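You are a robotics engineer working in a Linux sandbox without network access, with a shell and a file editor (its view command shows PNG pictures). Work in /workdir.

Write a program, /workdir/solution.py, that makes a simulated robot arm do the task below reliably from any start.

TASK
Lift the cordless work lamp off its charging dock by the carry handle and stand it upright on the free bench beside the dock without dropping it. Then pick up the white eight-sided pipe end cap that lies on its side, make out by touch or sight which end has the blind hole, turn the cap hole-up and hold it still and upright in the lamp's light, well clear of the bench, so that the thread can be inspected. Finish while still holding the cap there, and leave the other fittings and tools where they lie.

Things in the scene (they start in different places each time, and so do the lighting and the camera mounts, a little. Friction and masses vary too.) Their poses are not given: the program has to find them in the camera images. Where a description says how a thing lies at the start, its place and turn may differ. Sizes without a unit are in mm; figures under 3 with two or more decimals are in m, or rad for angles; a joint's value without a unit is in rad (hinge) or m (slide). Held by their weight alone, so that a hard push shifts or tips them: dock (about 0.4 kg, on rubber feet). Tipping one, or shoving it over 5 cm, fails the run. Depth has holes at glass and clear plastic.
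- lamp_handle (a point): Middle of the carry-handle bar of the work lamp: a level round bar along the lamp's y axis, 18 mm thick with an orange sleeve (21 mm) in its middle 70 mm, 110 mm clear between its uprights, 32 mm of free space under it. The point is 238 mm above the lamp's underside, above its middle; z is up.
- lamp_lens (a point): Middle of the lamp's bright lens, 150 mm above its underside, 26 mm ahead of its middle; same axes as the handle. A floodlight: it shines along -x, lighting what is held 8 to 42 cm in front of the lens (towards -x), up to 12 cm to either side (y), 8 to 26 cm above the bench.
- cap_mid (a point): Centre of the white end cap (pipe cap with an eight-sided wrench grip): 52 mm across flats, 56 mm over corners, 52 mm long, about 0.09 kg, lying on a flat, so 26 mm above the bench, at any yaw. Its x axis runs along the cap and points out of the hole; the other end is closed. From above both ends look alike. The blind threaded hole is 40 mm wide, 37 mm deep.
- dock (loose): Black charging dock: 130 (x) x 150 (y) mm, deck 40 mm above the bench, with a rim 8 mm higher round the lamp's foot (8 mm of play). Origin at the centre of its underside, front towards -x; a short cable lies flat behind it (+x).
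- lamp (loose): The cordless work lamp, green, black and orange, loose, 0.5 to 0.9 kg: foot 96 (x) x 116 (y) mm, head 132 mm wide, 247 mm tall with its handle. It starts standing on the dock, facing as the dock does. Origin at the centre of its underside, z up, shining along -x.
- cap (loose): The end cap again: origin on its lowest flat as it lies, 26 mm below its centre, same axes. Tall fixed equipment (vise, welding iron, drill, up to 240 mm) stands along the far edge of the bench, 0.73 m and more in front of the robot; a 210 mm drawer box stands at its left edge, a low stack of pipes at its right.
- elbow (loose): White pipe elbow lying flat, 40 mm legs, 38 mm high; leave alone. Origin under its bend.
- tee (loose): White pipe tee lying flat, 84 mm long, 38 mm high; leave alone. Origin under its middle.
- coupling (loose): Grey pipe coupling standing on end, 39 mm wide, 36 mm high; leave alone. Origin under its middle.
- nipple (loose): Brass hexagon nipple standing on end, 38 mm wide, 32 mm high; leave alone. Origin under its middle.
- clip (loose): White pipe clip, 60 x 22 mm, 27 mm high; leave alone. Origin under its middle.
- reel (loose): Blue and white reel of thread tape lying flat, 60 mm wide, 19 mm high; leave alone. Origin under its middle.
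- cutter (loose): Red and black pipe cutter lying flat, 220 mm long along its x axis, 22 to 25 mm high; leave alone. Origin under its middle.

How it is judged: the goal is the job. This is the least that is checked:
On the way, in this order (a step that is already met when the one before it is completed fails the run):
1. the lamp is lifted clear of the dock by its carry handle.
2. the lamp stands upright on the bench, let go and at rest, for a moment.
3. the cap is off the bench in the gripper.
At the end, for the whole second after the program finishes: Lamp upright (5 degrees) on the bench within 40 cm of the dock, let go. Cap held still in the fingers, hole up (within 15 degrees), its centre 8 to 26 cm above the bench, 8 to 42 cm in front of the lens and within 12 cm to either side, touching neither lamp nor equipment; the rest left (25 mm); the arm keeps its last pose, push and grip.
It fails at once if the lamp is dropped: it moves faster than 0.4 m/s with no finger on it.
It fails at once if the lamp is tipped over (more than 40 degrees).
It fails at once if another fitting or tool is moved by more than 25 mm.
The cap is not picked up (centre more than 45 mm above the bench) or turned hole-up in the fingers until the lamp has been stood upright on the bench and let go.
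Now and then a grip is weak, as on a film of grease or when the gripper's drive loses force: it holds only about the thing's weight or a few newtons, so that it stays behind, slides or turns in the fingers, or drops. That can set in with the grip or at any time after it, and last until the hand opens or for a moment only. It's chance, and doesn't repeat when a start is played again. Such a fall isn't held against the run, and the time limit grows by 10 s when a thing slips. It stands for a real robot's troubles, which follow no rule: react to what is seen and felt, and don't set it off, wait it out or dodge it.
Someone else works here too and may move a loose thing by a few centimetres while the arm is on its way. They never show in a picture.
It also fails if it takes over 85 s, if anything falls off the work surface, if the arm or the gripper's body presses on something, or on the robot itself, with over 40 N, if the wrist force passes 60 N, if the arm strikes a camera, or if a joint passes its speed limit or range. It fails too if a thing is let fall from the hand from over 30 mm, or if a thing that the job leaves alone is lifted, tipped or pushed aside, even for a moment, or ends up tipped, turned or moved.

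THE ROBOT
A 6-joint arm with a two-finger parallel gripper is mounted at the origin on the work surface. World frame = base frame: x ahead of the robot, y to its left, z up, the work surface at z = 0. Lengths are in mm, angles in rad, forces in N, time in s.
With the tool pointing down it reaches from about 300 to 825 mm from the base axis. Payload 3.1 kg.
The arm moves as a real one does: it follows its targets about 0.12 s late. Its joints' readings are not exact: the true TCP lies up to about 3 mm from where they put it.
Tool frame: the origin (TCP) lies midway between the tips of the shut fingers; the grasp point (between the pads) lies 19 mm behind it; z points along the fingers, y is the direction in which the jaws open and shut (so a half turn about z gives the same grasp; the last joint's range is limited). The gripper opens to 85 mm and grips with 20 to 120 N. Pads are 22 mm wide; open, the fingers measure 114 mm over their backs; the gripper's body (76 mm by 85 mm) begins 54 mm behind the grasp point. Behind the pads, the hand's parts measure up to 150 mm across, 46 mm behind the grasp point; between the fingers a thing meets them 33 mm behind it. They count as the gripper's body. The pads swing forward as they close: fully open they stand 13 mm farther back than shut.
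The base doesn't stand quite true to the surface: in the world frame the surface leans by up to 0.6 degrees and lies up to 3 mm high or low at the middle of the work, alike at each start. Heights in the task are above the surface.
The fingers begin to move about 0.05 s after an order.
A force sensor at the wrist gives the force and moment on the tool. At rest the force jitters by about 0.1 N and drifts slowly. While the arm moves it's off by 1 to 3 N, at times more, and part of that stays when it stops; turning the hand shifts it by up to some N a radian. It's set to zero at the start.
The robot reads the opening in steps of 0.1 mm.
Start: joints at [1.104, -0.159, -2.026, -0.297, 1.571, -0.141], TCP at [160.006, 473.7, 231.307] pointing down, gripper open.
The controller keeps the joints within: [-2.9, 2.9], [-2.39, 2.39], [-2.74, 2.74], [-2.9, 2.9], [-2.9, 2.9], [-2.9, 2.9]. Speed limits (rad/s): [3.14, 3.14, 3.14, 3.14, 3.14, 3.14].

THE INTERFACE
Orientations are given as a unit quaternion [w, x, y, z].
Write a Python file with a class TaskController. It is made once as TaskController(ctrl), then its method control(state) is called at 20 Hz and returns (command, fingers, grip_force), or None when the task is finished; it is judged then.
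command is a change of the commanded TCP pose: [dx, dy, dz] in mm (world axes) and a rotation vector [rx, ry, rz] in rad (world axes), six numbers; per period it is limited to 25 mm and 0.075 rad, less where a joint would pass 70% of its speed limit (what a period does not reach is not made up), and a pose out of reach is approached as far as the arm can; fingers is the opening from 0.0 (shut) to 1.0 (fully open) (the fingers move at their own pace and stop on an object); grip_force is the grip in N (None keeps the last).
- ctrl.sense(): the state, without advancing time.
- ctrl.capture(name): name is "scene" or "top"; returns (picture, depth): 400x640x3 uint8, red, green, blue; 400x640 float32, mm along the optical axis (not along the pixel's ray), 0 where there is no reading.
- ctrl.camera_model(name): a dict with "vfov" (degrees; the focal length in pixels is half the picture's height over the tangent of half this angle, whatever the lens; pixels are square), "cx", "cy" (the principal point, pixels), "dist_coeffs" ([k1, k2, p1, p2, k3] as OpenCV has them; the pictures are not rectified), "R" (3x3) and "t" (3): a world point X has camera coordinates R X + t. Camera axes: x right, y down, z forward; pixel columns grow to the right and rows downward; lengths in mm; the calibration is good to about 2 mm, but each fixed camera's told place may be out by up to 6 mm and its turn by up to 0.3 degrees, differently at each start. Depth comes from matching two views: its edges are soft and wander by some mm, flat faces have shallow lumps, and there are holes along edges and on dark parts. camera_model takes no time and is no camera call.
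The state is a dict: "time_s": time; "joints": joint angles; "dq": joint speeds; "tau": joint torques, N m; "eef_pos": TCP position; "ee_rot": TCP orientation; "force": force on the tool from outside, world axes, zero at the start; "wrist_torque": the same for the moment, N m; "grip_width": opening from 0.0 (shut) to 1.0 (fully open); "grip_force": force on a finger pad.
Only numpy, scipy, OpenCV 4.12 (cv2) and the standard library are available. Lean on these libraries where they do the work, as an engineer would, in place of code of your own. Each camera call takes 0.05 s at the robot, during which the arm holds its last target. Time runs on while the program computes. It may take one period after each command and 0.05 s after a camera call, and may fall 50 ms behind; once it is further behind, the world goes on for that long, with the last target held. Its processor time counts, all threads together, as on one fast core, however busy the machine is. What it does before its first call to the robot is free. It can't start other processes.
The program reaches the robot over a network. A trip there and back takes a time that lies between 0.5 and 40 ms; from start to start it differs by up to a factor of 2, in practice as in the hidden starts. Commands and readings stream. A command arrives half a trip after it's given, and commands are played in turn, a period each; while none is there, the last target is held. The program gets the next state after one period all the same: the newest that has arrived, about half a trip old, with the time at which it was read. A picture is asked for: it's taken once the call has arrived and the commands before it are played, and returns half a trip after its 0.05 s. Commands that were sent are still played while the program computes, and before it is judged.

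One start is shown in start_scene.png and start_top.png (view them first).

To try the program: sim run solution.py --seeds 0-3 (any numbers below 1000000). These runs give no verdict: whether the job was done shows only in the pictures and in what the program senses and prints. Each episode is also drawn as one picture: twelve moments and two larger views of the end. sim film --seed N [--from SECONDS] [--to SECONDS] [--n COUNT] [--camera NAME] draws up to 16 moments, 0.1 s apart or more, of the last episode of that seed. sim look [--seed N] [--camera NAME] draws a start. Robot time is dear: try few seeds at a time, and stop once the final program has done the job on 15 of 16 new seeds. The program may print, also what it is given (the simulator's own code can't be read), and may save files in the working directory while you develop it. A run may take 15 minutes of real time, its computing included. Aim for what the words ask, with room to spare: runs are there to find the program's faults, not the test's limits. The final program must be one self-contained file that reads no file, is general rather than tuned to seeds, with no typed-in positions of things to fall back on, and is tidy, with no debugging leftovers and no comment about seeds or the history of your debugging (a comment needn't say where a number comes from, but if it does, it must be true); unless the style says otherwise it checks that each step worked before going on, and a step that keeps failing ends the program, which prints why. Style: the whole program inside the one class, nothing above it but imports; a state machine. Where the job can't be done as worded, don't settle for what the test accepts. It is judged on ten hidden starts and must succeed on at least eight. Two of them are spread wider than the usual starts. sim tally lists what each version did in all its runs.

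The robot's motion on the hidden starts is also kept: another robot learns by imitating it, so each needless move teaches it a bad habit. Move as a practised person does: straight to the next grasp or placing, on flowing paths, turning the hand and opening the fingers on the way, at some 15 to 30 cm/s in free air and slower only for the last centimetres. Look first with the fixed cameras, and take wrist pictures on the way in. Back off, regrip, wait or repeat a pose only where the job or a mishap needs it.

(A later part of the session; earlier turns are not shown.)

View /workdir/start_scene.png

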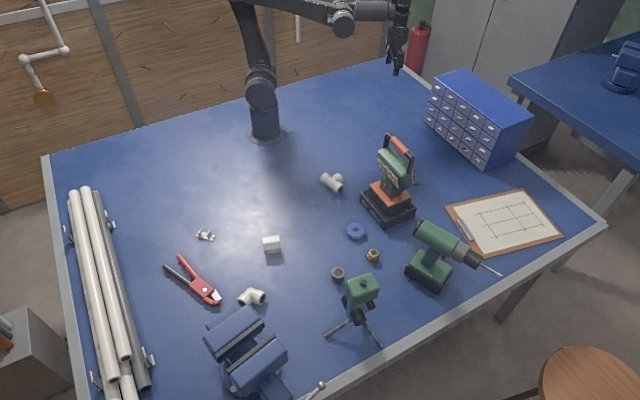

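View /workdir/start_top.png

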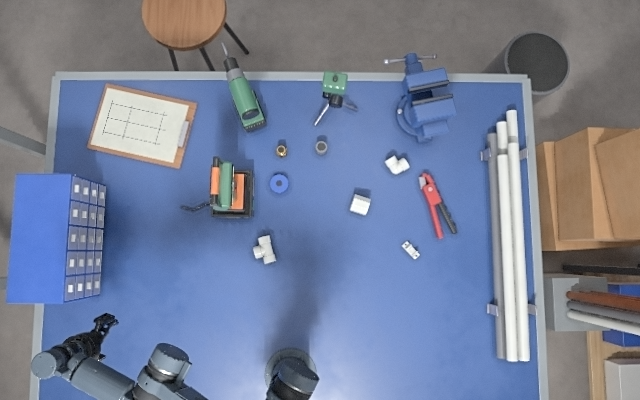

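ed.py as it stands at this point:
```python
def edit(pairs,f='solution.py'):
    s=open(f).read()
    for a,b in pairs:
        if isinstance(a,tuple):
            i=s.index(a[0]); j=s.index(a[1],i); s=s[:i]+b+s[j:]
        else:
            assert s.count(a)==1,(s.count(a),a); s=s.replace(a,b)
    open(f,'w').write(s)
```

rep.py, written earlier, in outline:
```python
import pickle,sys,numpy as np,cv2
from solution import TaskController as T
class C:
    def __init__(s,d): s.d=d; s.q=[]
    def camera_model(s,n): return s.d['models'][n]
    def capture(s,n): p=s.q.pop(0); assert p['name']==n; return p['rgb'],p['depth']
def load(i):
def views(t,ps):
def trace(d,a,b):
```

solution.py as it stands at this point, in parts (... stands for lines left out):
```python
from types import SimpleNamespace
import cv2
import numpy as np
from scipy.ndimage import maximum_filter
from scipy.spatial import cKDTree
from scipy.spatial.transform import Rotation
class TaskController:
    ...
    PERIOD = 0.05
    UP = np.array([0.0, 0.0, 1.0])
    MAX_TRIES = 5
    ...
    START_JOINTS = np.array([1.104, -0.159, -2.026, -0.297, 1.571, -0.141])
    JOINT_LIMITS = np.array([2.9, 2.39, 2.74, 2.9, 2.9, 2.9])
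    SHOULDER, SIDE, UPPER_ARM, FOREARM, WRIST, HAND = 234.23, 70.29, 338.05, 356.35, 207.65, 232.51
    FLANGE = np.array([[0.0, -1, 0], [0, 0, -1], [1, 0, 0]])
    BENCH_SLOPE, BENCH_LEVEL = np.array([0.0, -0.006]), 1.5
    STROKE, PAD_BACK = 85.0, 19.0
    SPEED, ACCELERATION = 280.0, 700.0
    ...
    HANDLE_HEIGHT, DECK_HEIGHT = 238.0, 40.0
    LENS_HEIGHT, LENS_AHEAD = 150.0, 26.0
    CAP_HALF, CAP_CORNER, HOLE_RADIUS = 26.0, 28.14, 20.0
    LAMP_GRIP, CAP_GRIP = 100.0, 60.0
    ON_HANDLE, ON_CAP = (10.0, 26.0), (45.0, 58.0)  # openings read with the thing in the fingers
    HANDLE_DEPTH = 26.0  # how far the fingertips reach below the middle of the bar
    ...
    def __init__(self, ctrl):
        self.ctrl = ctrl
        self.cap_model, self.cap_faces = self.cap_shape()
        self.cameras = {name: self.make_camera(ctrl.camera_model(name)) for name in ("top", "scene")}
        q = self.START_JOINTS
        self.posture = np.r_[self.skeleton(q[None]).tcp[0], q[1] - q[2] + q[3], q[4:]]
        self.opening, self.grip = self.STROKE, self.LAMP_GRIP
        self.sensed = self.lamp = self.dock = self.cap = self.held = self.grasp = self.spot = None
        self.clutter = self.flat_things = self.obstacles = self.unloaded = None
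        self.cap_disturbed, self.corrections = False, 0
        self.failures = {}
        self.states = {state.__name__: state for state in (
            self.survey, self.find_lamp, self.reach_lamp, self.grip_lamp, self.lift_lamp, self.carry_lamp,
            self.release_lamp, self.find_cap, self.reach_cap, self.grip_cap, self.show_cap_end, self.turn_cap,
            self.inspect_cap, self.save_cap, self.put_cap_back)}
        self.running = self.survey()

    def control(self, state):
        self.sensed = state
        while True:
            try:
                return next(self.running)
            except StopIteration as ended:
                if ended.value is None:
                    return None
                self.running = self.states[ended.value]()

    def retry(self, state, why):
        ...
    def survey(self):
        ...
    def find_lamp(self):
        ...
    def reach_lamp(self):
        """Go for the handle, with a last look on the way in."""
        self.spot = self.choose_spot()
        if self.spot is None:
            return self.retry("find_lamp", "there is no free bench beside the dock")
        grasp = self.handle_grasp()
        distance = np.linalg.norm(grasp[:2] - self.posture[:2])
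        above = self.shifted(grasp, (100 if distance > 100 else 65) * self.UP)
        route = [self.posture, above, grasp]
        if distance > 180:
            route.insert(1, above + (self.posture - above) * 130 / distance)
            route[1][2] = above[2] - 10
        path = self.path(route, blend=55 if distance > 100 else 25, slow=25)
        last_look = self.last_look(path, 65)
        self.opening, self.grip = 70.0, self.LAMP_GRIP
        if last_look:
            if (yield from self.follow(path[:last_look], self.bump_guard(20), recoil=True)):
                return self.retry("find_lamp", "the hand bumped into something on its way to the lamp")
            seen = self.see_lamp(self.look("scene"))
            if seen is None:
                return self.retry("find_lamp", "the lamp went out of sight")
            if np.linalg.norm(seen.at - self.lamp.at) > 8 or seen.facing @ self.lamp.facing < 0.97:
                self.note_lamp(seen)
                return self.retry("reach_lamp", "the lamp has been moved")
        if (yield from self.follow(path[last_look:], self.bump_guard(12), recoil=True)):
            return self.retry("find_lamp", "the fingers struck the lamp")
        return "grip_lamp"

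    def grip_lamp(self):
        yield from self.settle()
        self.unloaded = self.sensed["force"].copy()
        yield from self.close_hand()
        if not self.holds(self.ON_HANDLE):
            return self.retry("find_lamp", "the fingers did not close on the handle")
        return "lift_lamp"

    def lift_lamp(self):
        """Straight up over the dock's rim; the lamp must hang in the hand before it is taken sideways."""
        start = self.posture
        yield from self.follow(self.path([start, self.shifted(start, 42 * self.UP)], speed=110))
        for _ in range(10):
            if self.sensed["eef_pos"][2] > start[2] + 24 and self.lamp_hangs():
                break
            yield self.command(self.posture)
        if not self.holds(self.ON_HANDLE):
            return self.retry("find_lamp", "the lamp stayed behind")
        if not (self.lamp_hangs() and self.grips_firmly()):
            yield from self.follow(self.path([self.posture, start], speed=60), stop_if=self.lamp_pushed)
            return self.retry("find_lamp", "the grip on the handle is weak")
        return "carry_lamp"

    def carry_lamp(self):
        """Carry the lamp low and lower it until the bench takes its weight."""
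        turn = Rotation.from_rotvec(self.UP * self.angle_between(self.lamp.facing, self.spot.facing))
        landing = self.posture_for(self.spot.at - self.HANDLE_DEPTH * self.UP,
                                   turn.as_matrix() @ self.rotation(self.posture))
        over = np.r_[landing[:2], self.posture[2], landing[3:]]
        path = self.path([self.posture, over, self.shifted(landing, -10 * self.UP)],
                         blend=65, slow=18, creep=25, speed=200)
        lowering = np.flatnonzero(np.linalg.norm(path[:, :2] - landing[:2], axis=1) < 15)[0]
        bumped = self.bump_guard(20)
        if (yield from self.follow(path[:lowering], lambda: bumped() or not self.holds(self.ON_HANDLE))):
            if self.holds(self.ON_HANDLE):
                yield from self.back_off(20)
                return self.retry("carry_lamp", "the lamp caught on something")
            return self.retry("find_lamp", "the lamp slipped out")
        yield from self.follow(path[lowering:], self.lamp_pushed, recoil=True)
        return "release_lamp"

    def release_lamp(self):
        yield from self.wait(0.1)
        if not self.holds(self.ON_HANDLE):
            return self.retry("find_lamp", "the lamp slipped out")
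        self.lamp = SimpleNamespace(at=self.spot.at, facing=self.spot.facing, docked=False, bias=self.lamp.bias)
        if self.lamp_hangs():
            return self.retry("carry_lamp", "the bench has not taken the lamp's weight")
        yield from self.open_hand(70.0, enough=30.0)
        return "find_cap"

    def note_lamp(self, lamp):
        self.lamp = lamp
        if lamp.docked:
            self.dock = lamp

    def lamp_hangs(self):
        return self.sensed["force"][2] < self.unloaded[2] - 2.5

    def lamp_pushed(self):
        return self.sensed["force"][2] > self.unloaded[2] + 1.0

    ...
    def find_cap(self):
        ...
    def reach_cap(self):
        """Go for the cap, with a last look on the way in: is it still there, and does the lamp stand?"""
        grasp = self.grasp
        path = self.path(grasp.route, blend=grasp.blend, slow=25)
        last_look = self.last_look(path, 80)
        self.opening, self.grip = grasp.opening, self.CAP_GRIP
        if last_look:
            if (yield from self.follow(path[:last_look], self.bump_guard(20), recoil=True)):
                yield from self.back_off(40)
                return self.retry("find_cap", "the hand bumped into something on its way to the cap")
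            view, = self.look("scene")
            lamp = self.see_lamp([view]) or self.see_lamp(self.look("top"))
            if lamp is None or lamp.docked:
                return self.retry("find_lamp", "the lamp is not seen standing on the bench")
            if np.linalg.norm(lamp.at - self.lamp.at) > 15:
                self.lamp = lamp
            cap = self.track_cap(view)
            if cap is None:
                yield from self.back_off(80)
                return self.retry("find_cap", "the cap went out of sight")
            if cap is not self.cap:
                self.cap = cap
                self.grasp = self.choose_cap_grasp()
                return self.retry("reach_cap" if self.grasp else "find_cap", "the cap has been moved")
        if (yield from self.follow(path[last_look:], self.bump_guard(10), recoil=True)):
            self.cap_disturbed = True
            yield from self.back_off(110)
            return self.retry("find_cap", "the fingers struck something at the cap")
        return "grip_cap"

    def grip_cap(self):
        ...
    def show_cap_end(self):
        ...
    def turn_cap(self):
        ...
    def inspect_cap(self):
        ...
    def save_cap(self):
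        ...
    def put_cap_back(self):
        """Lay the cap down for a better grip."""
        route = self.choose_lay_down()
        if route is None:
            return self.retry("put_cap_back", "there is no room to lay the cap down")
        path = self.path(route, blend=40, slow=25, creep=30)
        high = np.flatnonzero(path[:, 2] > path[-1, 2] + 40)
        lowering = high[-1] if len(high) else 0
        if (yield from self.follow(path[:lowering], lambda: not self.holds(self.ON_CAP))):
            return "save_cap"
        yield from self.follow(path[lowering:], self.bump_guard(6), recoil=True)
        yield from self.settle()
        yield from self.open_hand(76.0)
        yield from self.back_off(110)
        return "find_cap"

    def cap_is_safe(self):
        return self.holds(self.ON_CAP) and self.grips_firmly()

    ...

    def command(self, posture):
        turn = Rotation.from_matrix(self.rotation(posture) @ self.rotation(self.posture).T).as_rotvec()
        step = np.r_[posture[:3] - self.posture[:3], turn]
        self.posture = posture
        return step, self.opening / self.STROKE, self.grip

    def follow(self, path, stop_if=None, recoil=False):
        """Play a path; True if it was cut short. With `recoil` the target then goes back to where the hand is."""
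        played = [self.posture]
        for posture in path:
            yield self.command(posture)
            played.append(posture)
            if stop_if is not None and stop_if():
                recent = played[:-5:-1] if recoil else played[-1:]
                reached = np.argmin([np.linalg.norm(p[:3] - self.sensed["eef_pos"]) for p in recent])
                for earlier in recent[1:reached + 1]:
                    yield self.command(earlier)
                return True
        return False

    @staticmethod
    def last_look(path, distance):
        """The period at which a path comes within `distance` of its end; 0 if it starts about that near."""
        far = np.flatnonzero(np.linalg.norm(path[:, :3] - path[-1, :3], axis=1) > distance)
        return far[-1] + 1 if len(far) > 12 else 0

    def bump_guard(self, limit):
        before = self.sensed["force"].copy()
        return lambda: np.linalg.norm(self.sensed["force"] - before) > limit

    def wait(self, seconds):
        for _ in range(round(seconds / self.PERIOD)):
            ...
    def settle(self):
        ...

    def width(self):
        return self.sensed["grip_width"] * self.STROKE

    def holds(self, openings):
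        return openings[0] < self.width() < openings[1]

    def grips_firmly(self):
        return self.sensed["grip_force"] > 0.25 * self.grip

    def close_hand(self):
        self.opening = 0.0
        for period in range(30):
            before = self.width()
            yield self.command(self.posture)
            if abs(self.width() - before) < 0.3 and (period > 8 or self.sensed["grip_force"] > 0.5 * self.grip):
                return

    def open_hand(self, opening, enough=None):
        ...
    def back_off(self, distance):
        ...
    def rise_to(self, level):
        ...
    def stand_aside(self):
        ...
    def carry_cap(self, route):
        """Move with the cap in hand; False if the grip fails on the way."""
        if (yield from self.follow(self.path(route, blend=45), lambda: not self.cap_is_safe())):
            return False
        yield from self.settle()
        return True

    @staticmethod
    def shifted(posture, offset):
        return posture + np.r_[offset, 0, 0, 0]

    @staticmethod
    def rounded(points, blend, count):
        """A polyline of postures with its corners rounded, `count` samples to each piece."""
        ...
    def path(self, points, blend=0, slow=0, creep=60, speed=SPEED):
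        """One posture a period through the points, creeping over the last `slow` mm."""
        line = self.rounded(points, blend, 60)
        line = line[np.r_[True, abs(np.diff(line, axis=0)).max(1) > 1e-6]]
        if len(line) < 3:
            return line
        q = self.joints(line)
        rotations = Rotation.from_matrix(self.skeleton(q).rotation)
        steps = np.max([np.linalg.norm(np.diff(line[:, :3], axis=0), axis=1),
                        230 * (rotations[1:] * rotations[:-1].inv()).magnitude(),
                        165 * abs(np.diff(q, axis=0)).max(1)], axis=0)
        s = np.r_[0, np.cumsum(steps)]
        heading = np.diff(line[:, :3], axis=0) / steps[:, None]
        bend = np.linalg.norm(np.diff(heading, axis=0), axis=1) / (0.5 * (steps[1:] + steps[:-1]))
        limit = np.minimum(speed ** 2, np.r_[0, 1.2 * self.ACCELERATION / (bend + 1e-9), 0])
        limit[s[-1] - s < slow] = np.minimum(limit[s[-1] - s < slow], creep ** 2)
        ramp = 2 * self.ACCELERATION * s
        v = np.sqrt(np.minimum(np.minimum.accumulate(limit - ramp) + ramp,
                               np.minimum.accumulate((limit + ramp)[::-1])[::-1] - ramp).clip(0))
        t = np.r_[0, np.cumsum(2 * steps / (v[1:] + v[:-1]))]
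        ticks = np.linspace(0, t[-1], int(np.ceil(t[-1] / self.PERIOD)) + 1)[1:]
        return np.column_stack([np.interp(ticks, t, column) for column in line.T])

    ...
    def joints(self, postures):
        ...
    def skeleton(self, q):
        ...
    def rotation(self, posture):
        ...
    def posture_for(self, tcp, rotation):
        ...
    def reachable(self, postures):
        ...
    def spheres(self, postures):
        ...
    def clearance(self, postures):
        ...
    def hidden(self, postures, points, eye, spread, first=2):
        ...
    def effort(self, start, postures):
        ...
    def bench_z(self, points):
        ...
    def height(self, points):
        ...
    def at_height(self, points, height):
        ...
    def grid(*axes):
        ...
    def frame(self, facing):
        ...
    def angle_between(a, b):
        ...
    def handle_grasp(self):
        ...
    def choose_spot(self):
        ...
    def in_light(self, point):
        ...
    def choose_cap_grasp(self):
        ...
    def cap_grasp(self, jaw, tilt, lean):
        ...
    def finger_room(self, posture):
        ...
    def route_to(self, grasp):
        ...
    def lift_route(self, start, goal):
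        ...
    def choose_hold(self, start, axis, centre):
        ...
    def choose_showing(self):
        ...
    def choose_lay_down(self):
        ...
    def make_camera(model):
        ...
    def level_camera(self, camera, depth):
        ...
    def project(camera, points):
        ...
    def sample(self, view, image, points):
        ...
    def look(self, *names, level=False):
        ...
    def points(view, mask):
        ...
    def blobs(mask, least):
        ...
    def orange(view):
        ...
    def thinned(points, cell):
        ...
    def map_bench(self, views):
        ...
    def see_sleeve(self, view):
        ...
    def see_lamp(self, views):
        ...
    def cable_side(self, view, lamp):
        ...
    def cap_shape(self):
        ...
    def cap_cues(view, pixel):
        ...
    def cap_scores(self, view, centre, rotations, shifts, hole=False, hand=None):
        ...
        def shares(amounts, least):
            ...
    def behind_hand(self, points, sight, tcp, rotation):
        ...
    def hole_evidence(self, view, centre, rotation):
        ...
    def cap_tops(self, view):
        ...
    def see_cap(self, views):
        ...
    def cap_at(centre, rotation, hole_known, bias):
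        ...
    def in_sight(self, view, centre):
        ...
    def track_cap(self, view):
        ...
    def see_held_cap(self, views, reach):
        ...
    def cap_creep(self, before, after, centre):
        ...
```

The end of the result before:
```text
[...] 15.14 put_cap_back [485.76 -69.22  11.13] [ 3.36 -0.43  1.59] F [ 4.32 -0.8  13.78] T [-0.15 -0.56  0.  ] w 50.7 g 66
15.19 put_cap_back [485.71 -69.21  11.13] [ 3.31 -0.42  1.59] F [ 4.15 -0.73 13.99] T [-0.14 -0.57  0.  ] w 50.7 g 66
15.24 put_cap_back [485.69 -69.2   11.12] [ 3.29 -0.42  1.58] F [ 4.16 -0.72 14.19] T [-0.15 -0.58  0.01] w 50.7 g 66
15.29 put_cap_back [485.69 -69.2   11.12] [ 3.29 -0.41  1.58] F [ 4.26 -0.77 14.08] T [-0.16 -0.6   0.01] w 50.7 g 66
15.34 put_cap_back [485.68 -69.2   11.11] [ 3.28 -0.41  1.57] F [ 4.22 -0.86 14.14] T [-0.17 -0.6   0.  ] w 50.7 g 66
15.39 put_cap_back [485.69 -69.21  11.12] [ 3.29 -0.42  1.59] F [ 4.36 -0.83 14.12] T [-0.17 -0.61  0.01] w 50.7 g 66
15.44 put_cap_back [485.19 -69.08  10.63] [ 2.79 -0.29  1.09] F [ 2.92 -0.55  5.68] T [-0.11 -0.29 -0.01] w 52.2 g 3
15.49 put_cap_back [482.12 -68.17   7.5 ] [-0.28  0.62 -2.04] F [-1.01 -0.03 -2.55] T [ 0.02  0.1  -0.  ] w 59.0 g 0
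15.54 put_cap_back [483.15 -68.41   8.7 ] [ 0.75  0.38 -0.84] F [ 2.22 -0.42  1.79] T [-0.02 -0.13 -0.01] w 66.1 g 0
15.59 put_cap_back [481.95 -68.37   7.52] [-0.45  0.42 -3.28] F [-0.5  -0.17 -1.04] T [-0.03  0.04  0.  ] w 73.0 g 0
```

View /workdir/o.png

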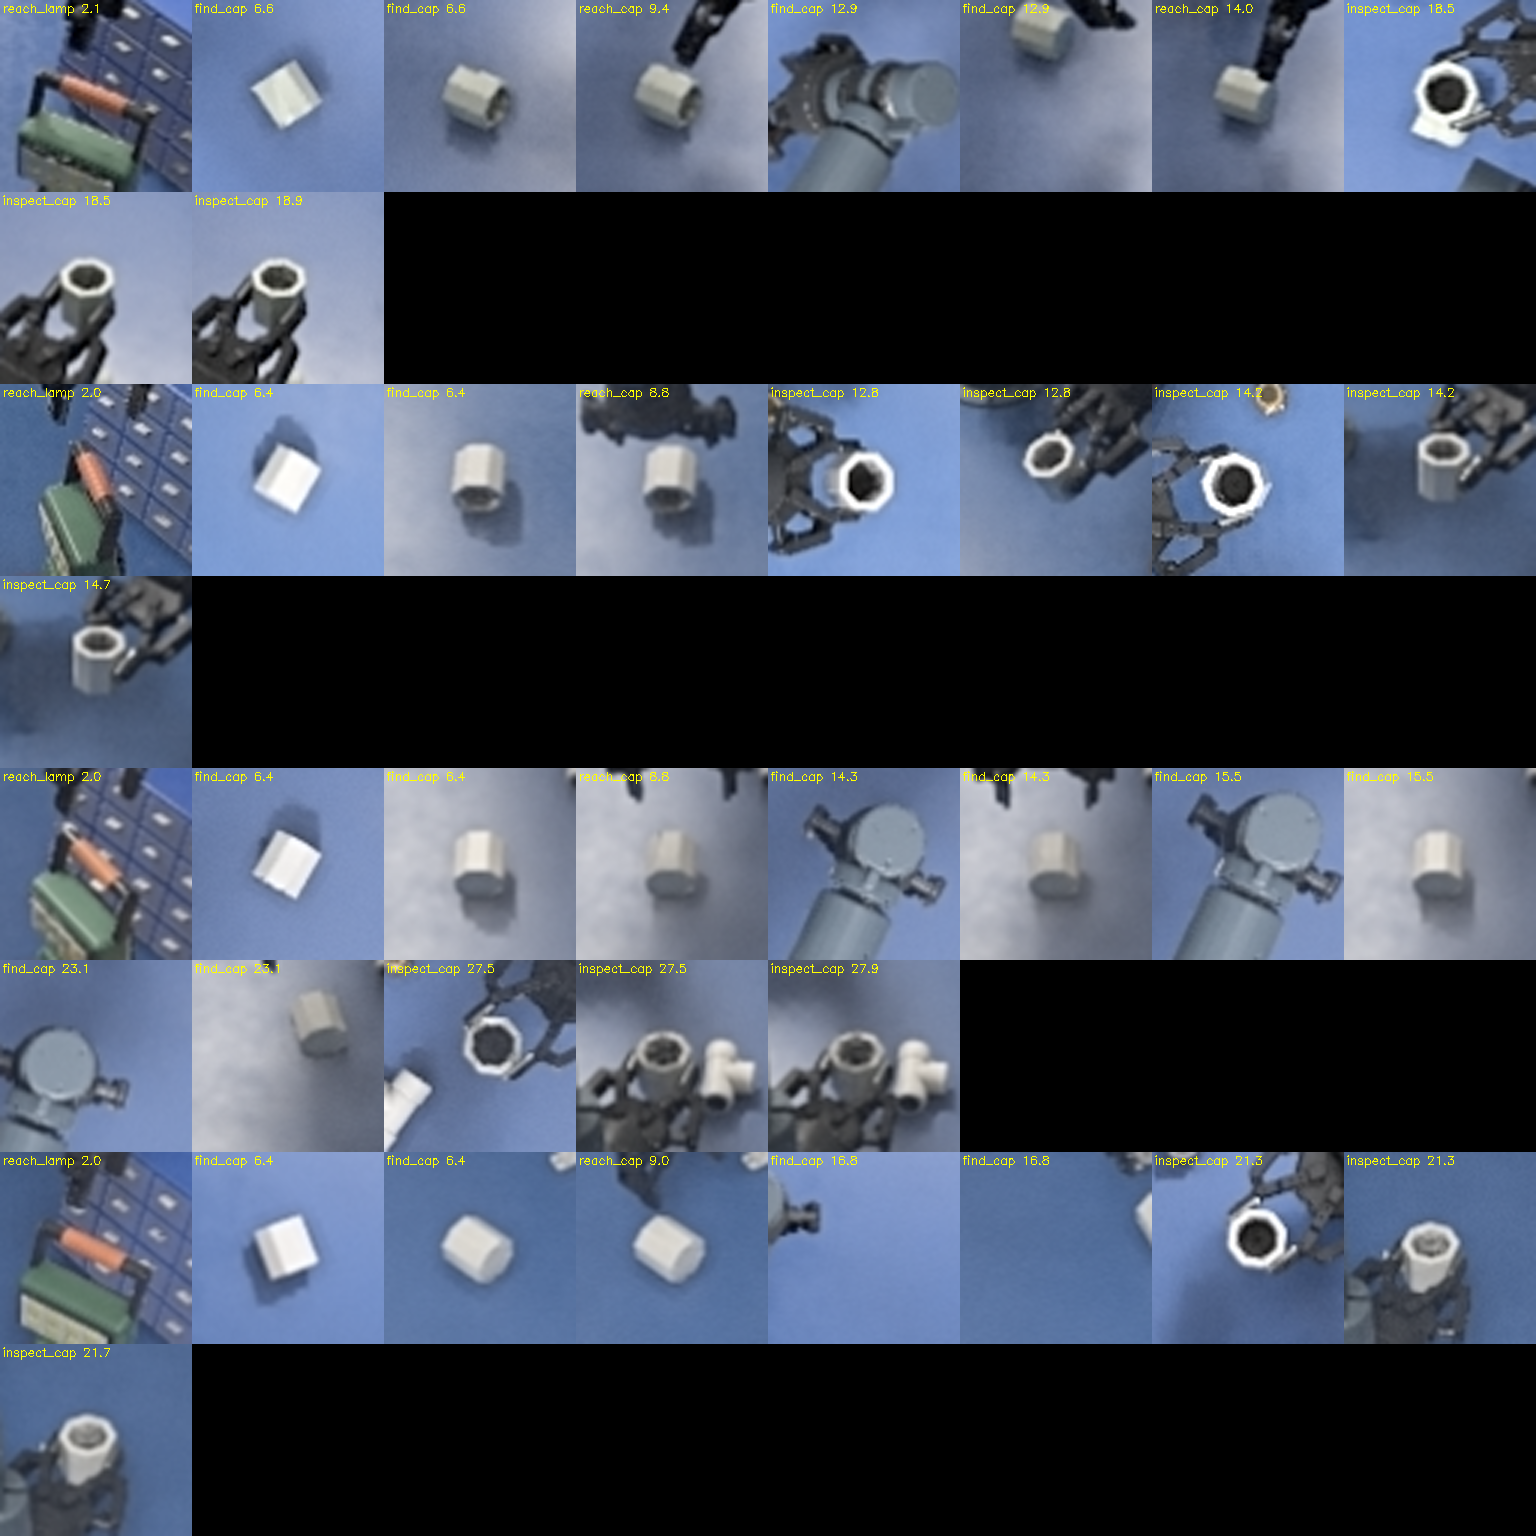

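```bash
cd /workdir; cat > e8.py <<'E'
from ed import edit
import re
s=open('solution.py').read()
s=re.sub(r", (self\.bump_guard\(\d+\)|self\.lamp_pushed), recoil=True\)",r", contact=\1)",s)
open('solution.py','w').write(s)
edit([
(("    def follow","    @staticmethod\n    def last_look"),'''    def follow(self, path, stop_if=None, contact=None):
        """Play a path; True if it was cut short. On `contact` the target goes back to where the hand is."""
        played = [self.posture]
        for posture in path:
            yield self.command(posture)
            played.append(posture)
            if stop_if is not None and stop_if():
                return True
            if contact is not None and contact():
                recent = played[:-5:-1]
                reached = np.argmin([np.linalg.norm(p[:3] - self.sensed["eef_pos"]) for p in recent])
                for earlier in recent[1:reached + 1]:
                    yield self.command(earlier)
                return True
        return False

'''),
("        self.sensed = state\n","""        self.sensed = state
        self.weak_periods = self.weak_periods + 1 if state["grip_force"] < 0.55 * self.grip else 0
"""),
("self.cap_disturbed, self.corrections = False, 0","self.cap_disturbed, self.corrections, self.weak_periods = False, 0, 0"),
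("""    def grips_firmly(self):
        return self.sensed["grip_force"] > 0.25 * self.grip

""","""    def grip_is_weak(self):
        return self.weak_periods >= 3

"""),
("self.holds(self.ON_CAP) and self.grips_firmly()","self.holds(self.ON_CAP) and not self.grip_is_weak()"),
("""self.sensed["grip_force"] > 0.5 * self.grip)""","""not self.weak_periods)"""),
(("        yield from self.follow(self.path([start, self.shifted(start, 42","        return \"carry_lamp\""),'''        yield from self.follow(self.path([start, self.shifted(start, 42 * self.UP)], speed=110), self.grip_is_weak)
        for _ in range(10):
            if self.grip_is_weak() or (self.sensed["eef_pos"][2] > start[2] + 24 and self.lamp_hangs()):
                break
            yield self.command(self.posture)
        if self.holds(self.ON_HANDLE) and (self.grip_is_weak() or not self.lamp_hangs()):
            yield from self.follow(self.path([self.posture, start], slow=10, creep=30, speed=110),
                                   self.lamp_is_lost, self.lamp_pushed)
            return self.retry("find_lamp", "the grip on the handle is weak")
        if self.lamp_is_lost():
            return self.retry("find_lamp", "the lamp stayed behind")
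'''),
(("        bumped = self.bump_guard(20)\n","        return \"release_lamp\""),'''        if (yield from self.follow(path[:lowering], self.lamp_is_lost, self.bump_guard(20))):
            if self.lamp_is_lost():
                return self.retry("find_lamp", "the lamp slipped out")
            yield from self.back_off(20)
            return self.retry("carry_lamp", "the lamp caught on something")
        yield from self.follow(path[lowering:], self.lamp_is_lost, self.lamp_pushed)
'''),
("""        yield from self.wait(0.1)
        if not self.holds(self.ON_HANDLE):""","""        yield from self.wait(0.1)
        if self.lamp_is_lost():"""),
("""        if not self.holds(self.ON_HANDLE):
            return self.retry("find_lamp", "the fingers did not""","""        if self.lamp_is_lost():
            return self.retry("find_lamp", "the fingers did not"""),
("if self.holds(self.ON_HANDLE) and (self.grip_is_weak()","if not self.lamp_is_lost() and (self.grip_is_weak()"),
("    def lamp_hangs(self):","""    def lamp_is_lost(self):
        return not self.holds(self.ON_HANDLE)

    def lamp_hangs(self):"""),
("blend=40, slow=25, creep=30)","blend=40, slow=20, creep=20)"),
("contact=self.bump_guard(6))","contact=self.bump_guard(4.5))"),
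("""        yield from self.follow(path[lowering:], contact=self.bump_guard(4.5))
        yield from self.settle()
""","""        yield from self.follow(path[lowering:], contact=self.bump_guard(4.5))
"""),
("high = np.flatnonzero(path[:, 2] > path[-1, 2] + 40)","high = np.flatnonzero(path[:, 2] > path[-1, 2] + 17)"),
("slow=20, creep=20)\n        high","slow=22, creep=20)\n        high"),
("""lambda: not self.holds(self.ON_CAP))):
            return "save_cap\"""","""lambda: not self.holds(self.ON_CAP),
                                   self.bump_guard(12))) and not self.holds(self.ON_CAP):
            return "save_cap\""""),
])
E
python3 e8.py; cat > sp.py <<'E'
from rep import *
o=[]
for i in sys.argv[1:]:
    d,t=load(i); L=d['log']; T_=np.array([l[1]['time_s'] for l in L]); P=np.array([l[1]['eef_pos'] for l in L])
    v=np.linalg.norm(np.diff(P,axis=0),axis=1)/np.maximum(np.diff(T_),1e-3); im=np.full((330,1600,3),255,'u1')
    for g in (100,200,300): cv2.line(im,(0,320-g),(1600,320-g),(200,200,200))
    cv2.polylines(im,[np.c_[T_[1:]*90,320-v].astype('i4')],0,(0,0,0)); cv2.polylines(im,[np.c_[T_*90,320-P[:,2]*.8].astype('i4')],0,(255,0,0))
    for k in range(1,len(L)):
        if L[k][0]!=L[k-1][0]: cv2.putText(im,L[k][0],(int(T_[k]*90),12+k%3*10),0,.4,(0,0,255))
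    o.append(im)
cv2.imwrite('o.png',np.vstack(o))
E
python3 sp.py 80286 58704 69339 76880; sed -n '/def put_cap_back/,/def cap_is_safe/p' solution.py
```

View /workdir/o.png

```text
    def put_cap_back(self):
        """Lay the cap down for a better grip."""
        route = self.choose_lay_down()
        if route is None:
            return self.retry("put_cap_back", "there is no room to lay the cap down")
        path = self.path(route, blend=40, slow=22, creep=20)
        high = np.flatnonzero(path[:, 2] > path[-1, 2] + 17)
        lowering = high[-1] if len(high) else 0
        if (yield from self.follow(path[:lowering], lambda: not self.holds(self.ON_CAP),
                                   self.bump_guard(12))) and not self.holds(self.ON_CAP):
            return "save_cap"
        yield from self.follow(path[lowering:], contact=self.bump_guard(4.5))
        yield from self.open_hand(76.0)
        yield from self.back_off(110)
        return "find_cap"

    def cap_is_safe(self):
```

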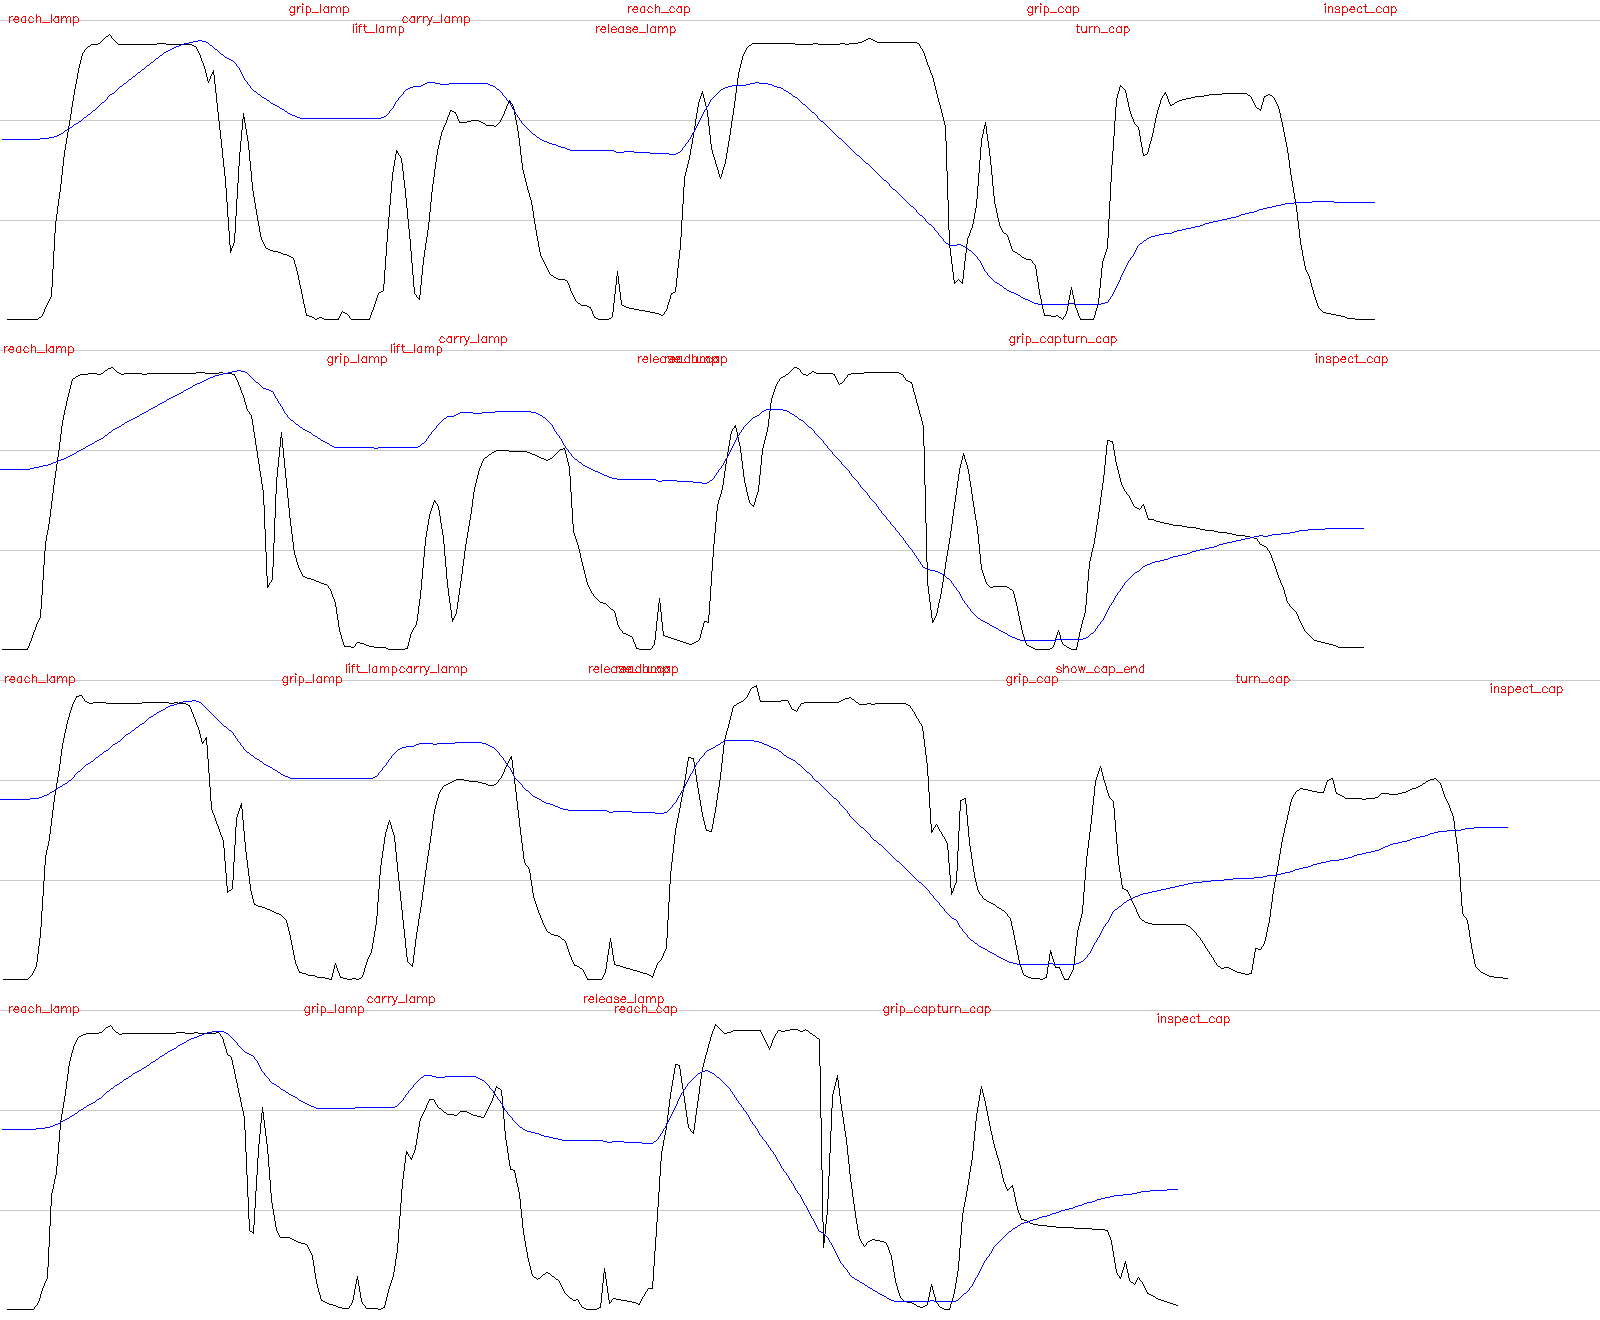

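```bash
cd /workdir; cat > e9.py <<'E'
from ed import edit
edit([
(("        path = self.path(route, blend=40, slow=22","        yield from self.open_hand(76.0)"),'''        path = self.path(route, blend=40, slow=28, creep=22)
        lowering = self.nearing(path, 28)
        if (yield from self.follow(path[:lowering], lambda: not self.holds(self.ON_CAP))):
            return "save_cap"
        yield from self.follow(path[lowering:], contact=self.bump_guard(4.5))
'''),
(("    @staticmethod\n    def last_look","    def bump_guard"),'''    @staticmethod
    def nearing(path, distance, earliest=0):
        """The period from which a path stays within `distance` of its end; 0 if that is before `earliest`."""
        far = np.flatnonzero(np.linalg.norm(path[:, :3] - path[-1, :3], axis=1) > distance)
        return far[-1] + 1 if len(far) > earliest else 0

'''),
("self.last_look(path, 65)","self.nearing(path, 72, earliest=12)"),
("self.last_look(path, 80)","self.nearing(path, 88, earliest=12)"),
("""        limit[s[-1] - s < slow] = np.minimum(limit[s[-1] - s < slow], creep ** 2)
""","""        if slow:
            limit = np.minimum(limit, np.interp(s[-1] - s, [slow, slow + 12, slow + 65, slow + 130],
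                                                [creep, 110, 150, self.SPEED]) ** 2)
"""),
('creeping over the last `slow` mm."""','easing off to `creep` for the last `slow` mm."""'),
])
E
python3 e9.py; cat > fault.py <<'E'

_Dev = TaskController
class TaskController(_Dev):
    _n=0; _done=False; _k=0
    F={'62594':'flip','56123':'holedown','89455':'lampmoved'}
    def control(s, st):
        f=s.F.get(s._id); n=s.running.__name__
        if n=='grip_cap' and not s._done and f=='flip':
            s._done=True; s.grasp.held.axis=-s.grasp.held.axis
        return _Dev.control(s,st)
    def cap_grasp(s,jaw,tilt,lean):
        if s.F.get(s._id)=='holedown' and not s._done:
            g=_Dev.cap_grasp(s,jaw,tilt*2,lean)
            return g if g and g.held.axis[2]>.5 else None
        return _Dev.cap_grasp(s,jaw,tilt,lean)
    def choose_hold(s,a,b,c):
        if s.F.get(s._id)=='holedown' and not s._done and s.held: return None
        return _Dev.choose_hold(s,a,b,c)
    def choose_lay_down(s):
        if s.F.get(s._id)=='holedown' and not s._done:
            s._done=True; a=s.held.axis; s.held.axis=np.array([-a[2],0,a[0]])
        return _Dev.choose_lay_down(s)
    def choose_spot(s):
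        if s.F.get(s._id)=='lampmoved' and not s._done:
            s._done=True; s.lamp.at=s.lamp.at+[15,-22,0]
        return _Dev.choose_spot(s)
E
cat solution.py devhead.py fault.py > devf.py; sim run devf.py --seeds 1,4,14 | tee -a faults.txt;  python3 rep.py c 56123 62594 89455
```

View /workdir/o.png

```text
seed 1: ran (51.27 s, 0.44 s of it while the program computed)
  peaks (forces smoothed over 0.04 s; joint_speed as a share of its limit): {'wrist_N': 20.57, 'joint_speed': 0.54}
  printed:
    id 56123
      0.00 survey w 85.0 g 0 [0. 0. 0.]
      0.03 reach_lamp w 85.0 g 0 [ 0.06 -0.08  0.08] [535.22 352.64 277.4 ] [ 0.38 -0.93  0.  ] [365.22 292.64 237.74]
      3.02 grip_lamp w 70.0 g 0 [ 0.01 -0.45  0.05]
      3.73 lift_lamp w 15.6 g 97 [-0.47 -1.89  2.  ]
      4.28 carry_lamp w 15.6 g 98 [ 1.19  0.34 -6.81]
      6.58 release_lamp w 15.6 g 100 [-5.26 -2.24 11.55]
      6.88 reach_cap w 31.3 g 0 [0.26 0.06 1.12] [ 413.08 -204.6    28.71] [0.84 0.54 0.  ] True [ 415.91 -201.87   25.03    1.77    2.37    1.58] 82.0
      11.56 grip_cap w 82.0 g 0 [-0.3   0.19  0.2 ]
    12.1 s: this grip cannot turn the hole up; going on with put_cap_back.
      12.11 put_cap_back w 52.4 g 62 [-0.1   0.43  2.08] [-0.72  0.   -0.7 ] [ 0.    0.   -5.39]
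      16.91 find_cap w 75.9 g 0 [ 0.25  0.54 -0.36]
    18.1 s: the cap is not to be seen; going on with find_cap.
      18.12 reach_cap w 75.9 g 0 [ 0.18  0.59 -0.19] [ 409.66 -207.09   28.77] [-0.95  0.31  0.  ] True [ 409.66 -207.09   11.77    1.57    1.57   -0.31] 82.0
      21.88 grip_cap w 82.0 g 0 [-0.75 -0.32  0.1 ]
      22.48 turn_cap w 51.2 g 63 [ 0.76 -0.25  0.05] [-1.  0.  0.] [  0.   0. -17.]
      25.03 inspect_cap w 51.2 g 63 [ 0.07 -0.12 -1.17]
    25.2 s: the cap turned in the fingers; going on with turn_cap.
    25.2 s: this grip cannot turn the hole up; going on with put_cap_back.
      25.24 put_cap_back w 51.2 g 63 [-0.05 -0.16 -0.97] [0. 0. 1.] [  1.5   0.  -14. ]
      30.34 find_cap w 75.9 g 0 [-0.17  0.05 -0.01]
    31.4 s: the cap is not to be seen; going on with find_cap.
    34.1 s: the cap is not to be seen; going on with find_cap.
      34.12 reach_cap w 75.9 g 0 [-0.22 -0.04  0.11] [458.28 -83.55  27.98] [-0. -0. -1.] True [459.76 -78.02  21.84   1.91   2.25  -2.08] 82.0
      37.57 grip_cap w 82.0 g 0 [0.39 0.22 0.25]
    38.1 s: this grip cannot turn the hole up; going on with put_cap_back.
      38.12 put_cap_back w 50.4 g 68 [0.26 0.03 3.23] [-0.68 -0.    0.73] [ 0.   0.  -8.4]
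      43.02 reach_cap w 75.9 g 0 [0.   0.17 0.38] [481.83 -60.56  27.87] [ 0.26 -0.97 -0.  ] True [481.83 -60.56  10.87   1.57   1.57  -2.1 ] 82.0
      45.34 grip_cap w 82.0 g 0 [ 0.11 -0.01  0.29]
      45.94 turn_cap w 50.7 g 65 [ 1.08 -0.34  0.35] [-1. -0.  0.] [  0.   0. -17.]
      49.39 inspect_cap w 50.7 g 64 [-0.08 -0.36 -0.94]
    Done: the cap is held hole-up in the lamp's light, about 0 degrees off upright.
      held [-1. -0.  0.] [  0.   0. -17.] [402.01  33.82 151.38   3.14   2.06  -0.  ]
seed 4: ran (19.16 s, 0.1 s of it while the program computed)
  peaks (forces smoothed over 0.04 s; joint_speed as a share of its limit): {'wrist_N': 13.95, 'joint_speed': 0.5}
  printed:
    id 62594
      0.00 survey w 85.0 g 0 [0. 0. 0.]
      0.08 reach_lamp w 85.0 g 0 [-0.   -0.01  0.04] [527.28 344.5  277.43] [-0.4  -0.92  0.  ] [467.28 184.5  238.39]
      3.12 grip_lamp w 70.0 g 0 [-0.01  0.77  0.36]
      3.82 lift_lamp w 15.6 g 97 [1.56 1.22 0.4 ]
      4.37 carry_lamp w 15.6 g 98 [ 0.47  1.45 -7.57]
      6.67 release_lamp w 15.6 g 100 [-4.22 -0.9  13.03]
      6.97 reach_cap w 30.1 g 0 [ 0.37 -0.01 -0.14] [ 497.45 -180.78   28.59] [ 0.87 -0.5  -0.  ] True [ 493.9  -178.73   18.88    1.97    1.58    0.03] 82.0
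      10.55 grip_cap w 82.0 g 0 [-0.17  0.27  0.08]
      11.10 turn_cap w 50.6 g 63 [-0.03  0.43  0.3 ] [-0.92 -0.    0.39] [  0.     0.   -10.54]
      13.55 inspect_cap w 50.6 g 63 [ 0.37 -0.18 -0.81]
    13.8 s: the cap turned in the fingers; going on with turn_cap.
      13.83 turn_cap w 50.6 g 63 [ 0.49 -0.01 -0.8 ] [ 0.94 -0.   -0.34] [  0.     0.   -10.54]
      17.23 inspect_cap w 50.6 g 63 [ 0.08 -0.12 -0.91]
    Done: the cap is held hole-up in the lamp's light, about 0 degrees off upright.
      held [ 0.94 -0.   -0.34] [  0.     0.   -10.54] [373.02 -64.47 148.35   2.43   2.59  -2.51]
seed 14: ran (16.0 s, 0.13 s of it while the program computed)
  peaks (forces smoothed over 0.04 s; joint_speed as a share of its limit): {'wrist_N': 10.79, 'joint_speed': 0.53}
  printed:
    id 89455
      0.00 survey w 85.0 g 0 [0. 0. 0.]
      0.03 reach_lamp w 85.0 g 0 [ 0.09 -0.   -0.01] [548.43 340.56 277.32] [ 0.33 -0.94  0.  ] [378.43 280.56 237.82]
    2.1 s: the lamp has been moved; going on with reach_lamp.
      3.28 grip_lamp w 70.0 g 0 [0.33 0.12 0.2 ]
      3.98 lift_lamp w 15.9 g 93 [-0.44  0.33  2.31]
      4.53 carry_lamp w 15.9 g 94 [ 0.46  0.34 -4.26]
      6.78 release_lamp w 15.9 g 95 [-3.48 -1.48  9.24]
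      7.08 reach_cap w 31.4 g 0 [-0.25  0.03 -0.54] [ 456.95 -193.76   28.65] [-0.93 -0.36 -0.  ] True [ 456.95 -193.76   11.65    1.57    1.57   -0.91] 82.0
      10.77 grip_cap w 82.0 g 0 [ 0.29  0.61 -0.24]
      11.32 turn_cap w 50.7 g 65 [ 0.59 -0.39  1.52] [-1.  0.  0.] [  0.   0. -17.]
      14.07 inspect_cap w 50.7 g 65 [ 0.29  0.47 -1.06]
    Done: the cap is held hole-up in the lamp's light, about 0 degrees off upright.
      held [-1.  0.  0.] [  0.   0. -17.] [464.45 -58.93 151.93   3.14   1.97  -0.  ]
seed 1 drawn, picture: /workdir/pics/film_41_1.png
seed 4 drawn, picture: /workdir/pics/film_41_4.png
seed 14 drawn, picture: /workdir/pics/film_41_14.png
3 run
```

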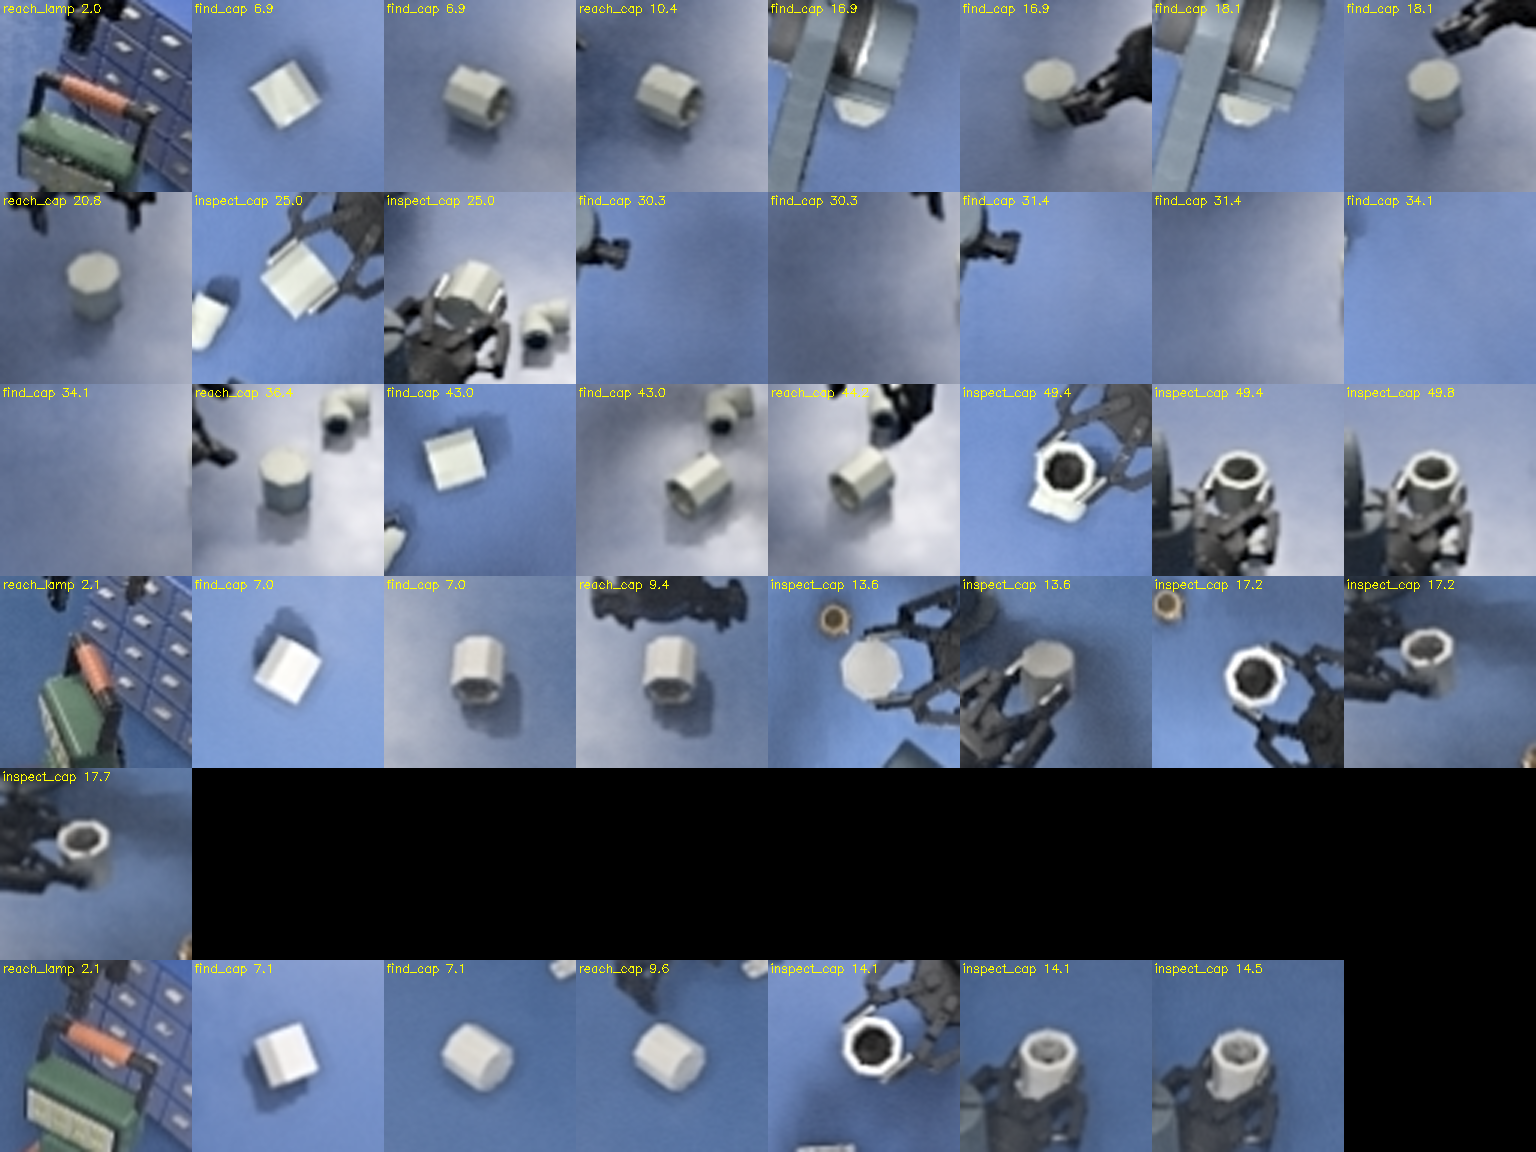

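```bash
cd /workdir; cat > st.py <<'E'
from rep import *
import glob
for f in sorted(glob.glob('logs/*.pkl')):
    i=f[5:-4]; d,t=load(i); P=d['pics']; o=t.cap_scores; best=[]
    def spy(v,*a,**k):
        r=o(v,*a,**k)
        if r.max()>.45: best.append('%s lie %.2f stand %.2f'%(v.name,r[:60].max(),r[60:].max()))
        return r
    t.cap_scores=spy
    for k,p in enumerate(P):
        if p['state']=='find_cap' and p['name']=='top':
            best.clear(); t.cap_disturbed=True; c=t.see_cap(views(t,P[k:k+2])); print(i,'%.1f'%p['sensed']['time_s'],c and c.axis,best)
E
python3 st.py
```

```text
106633 6.9 [ 0.21 -0.98 -0.  ] ['top lie 0.99 stand 0.76', 'scene lie 0.98 stand 0.45', 'top lie 0.49 stand 0.38', 'scene lie 0.44 stand 0.45']
106633 10.3 [-0.21  0.98  0.  ] ['top lie 1.02 stand 0.76', 'scene lie 0.78 stand 0.49']
53534 11.7 [ 0.87 -0.5  -0.  ] ['top lie 0.99 stand 0.75', 'scene lie 0.87 stand 0.69', 'top lie 0.62 stand 0.49']
56123 6.9 [0.84 0.54 0.  ] ['scene lie 0.47 stand 0.41', 'top lie 1.03 stand 0.74', 'scene lie 0.75 stand 0.44', 'top lie 0.41 stand 0.54']
56123 16.9 None ['top lie 0.45 stand 0.45', 'scene lie 0.46 stand 0.42', 'scene lie 0.55 stand 0.46', 'scene lie 0.51 stand 0.46']
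56123 18.1 [-0.95  0.31  0.  ] ['top lie 0.48 stand 0.44', 'scene lie 0.66 stand 0.59', 'scene lie 0.49 stand 0.41']
56123 30.3 None ['scene lie 0.53 stand 0.49', 'top lie 0.49 stand 0.46', 'scene lie 0.61 stand 0.61']
56123 31.4 None ['scene lie 0.55 stand 0.51', 'scene lie 0.60 stand 0.59', 'top lie 0.32 stand 0.45']
56123 34.1 [-0. -0. -1.] ['scene lie 0.52 stand 0.49', 'top lie 0.68 stand 1.07', 'scene lie 0.58 stand 0.56']
56123 43.0 [ 0.26 -0.97 -0.  ] ['scene lie 0.47 stand 0.41', 'top lie 1.04 stand 0.80', 'scene lie 0.80 stand 0.52', 'top lie 0.34 stand 0.51']
58704 7.4 [-0.89 -0.45 -0.  ] ['top lie 0.96 stand 0.78', 'scene lie 0.76 stand 0.40']
58730 6.8 [-0.78  0.63  0.  ] ['top lie 1.08 stand 0.84', 'scene lie 0.94 stand 0.65', 'scene lie 0.49 stand 0.33', 'scene lie 0.47 stand 0.42']
62594 7.0 [ 0.87 -0.5  -0.  ] ['top lie 1.01 stand 0.71', 'scene lie 0.87 stand 0.60', 'top lie 0.55 stand 0.47']
65761 7.0 [0.99 0.16 0.  ] ['top lie 0.99 stand 0.71', 'scene lie 0.91 stand 0.67']
65761 10.6 None ['scene lie 0.46 stand 0.44']
65761 14.2 [0.99 0.16 0.  ] ['top lie 1.02 stand 0.74', 'scene lie 0.94 stand 0.66']
65761 20.8 [0.99 0.1  0.  ] ['scene lie 0.89 stand 0.69']
69339 6.8 [0. 1. 0.] ['top lie 1.00 stand 0.72', 'scene lie 0.94 stand 0.48']
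71614 7.2 [0.36 0.93 0.  ] ['top lie 0.98 stand 0.73', 'scene lie 0.97 stand 0.52', 'top lie 0.34 stand 0.47', 'scene lie 0.58 stand 0.39']
71614 19.7 [0. 0. 1.] ['scene lie 0.47 stand 0.30', 'top lie 0.40 stand 0.45', 'scene lie 0.49 stand 0.30', 'top lie 0.66 stand 1.03', 'scene lie 0.61 stand 0.48']
76880 6.8 [-1.   -0.05 -0.  ] ['top lie 1.04 stand 0.79', 'scene lie 0.76 stand 0.34', 'top lie 0.42 stand 0.51', 'scene lie 0.51 stand 0.29']
80286 7.0 [1.   0.05 0.  ] ['top lie 0.56 stand 0.48', 'top lie 0.92 stand 0.69', 'scene lie 0.91 stand 0.62', 'scene lie 0.49 stand 0.40']
87299 6.4 [-0.87  0.5   0.  ] ['top lie 1.02 stand 0.78', 'scene lie 0.75 stand 0.54', 'scene lie 0.56 stand 0.46']
87299 14.3 None ['scene lie 0.57 stand 0.44']
87299 15.5 [-0.89  0.45  0.  ] ['scene lie 0.68 stand 0.47']
87299 23.1 [-0.97  0.26  0.  ] ['scene lie 0.63 stand 0.46']
89455 7.1 [-0.93 -0.36 -0.  ] ['top lie 1.02 stand 0.77', 'scene lie 0.88 stand 0.46', 'scene lie 0.46 stand 0.42']
90834 6.4 [0.45 0.89 0.  ] ['top lie 1.07 stand 0.75', 'scene lie 1.00 stand 0.50', 'top lie 0.35 stand 0.46', 'top lie 0.37 stand 0.52']
90834 9.3 [0.5  0.87 0.  ] ['top lie 1.01 stand 0.71', 'scene lie 1.05 stand 0.54', 'top lie 0.43 stand 0.59']
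```

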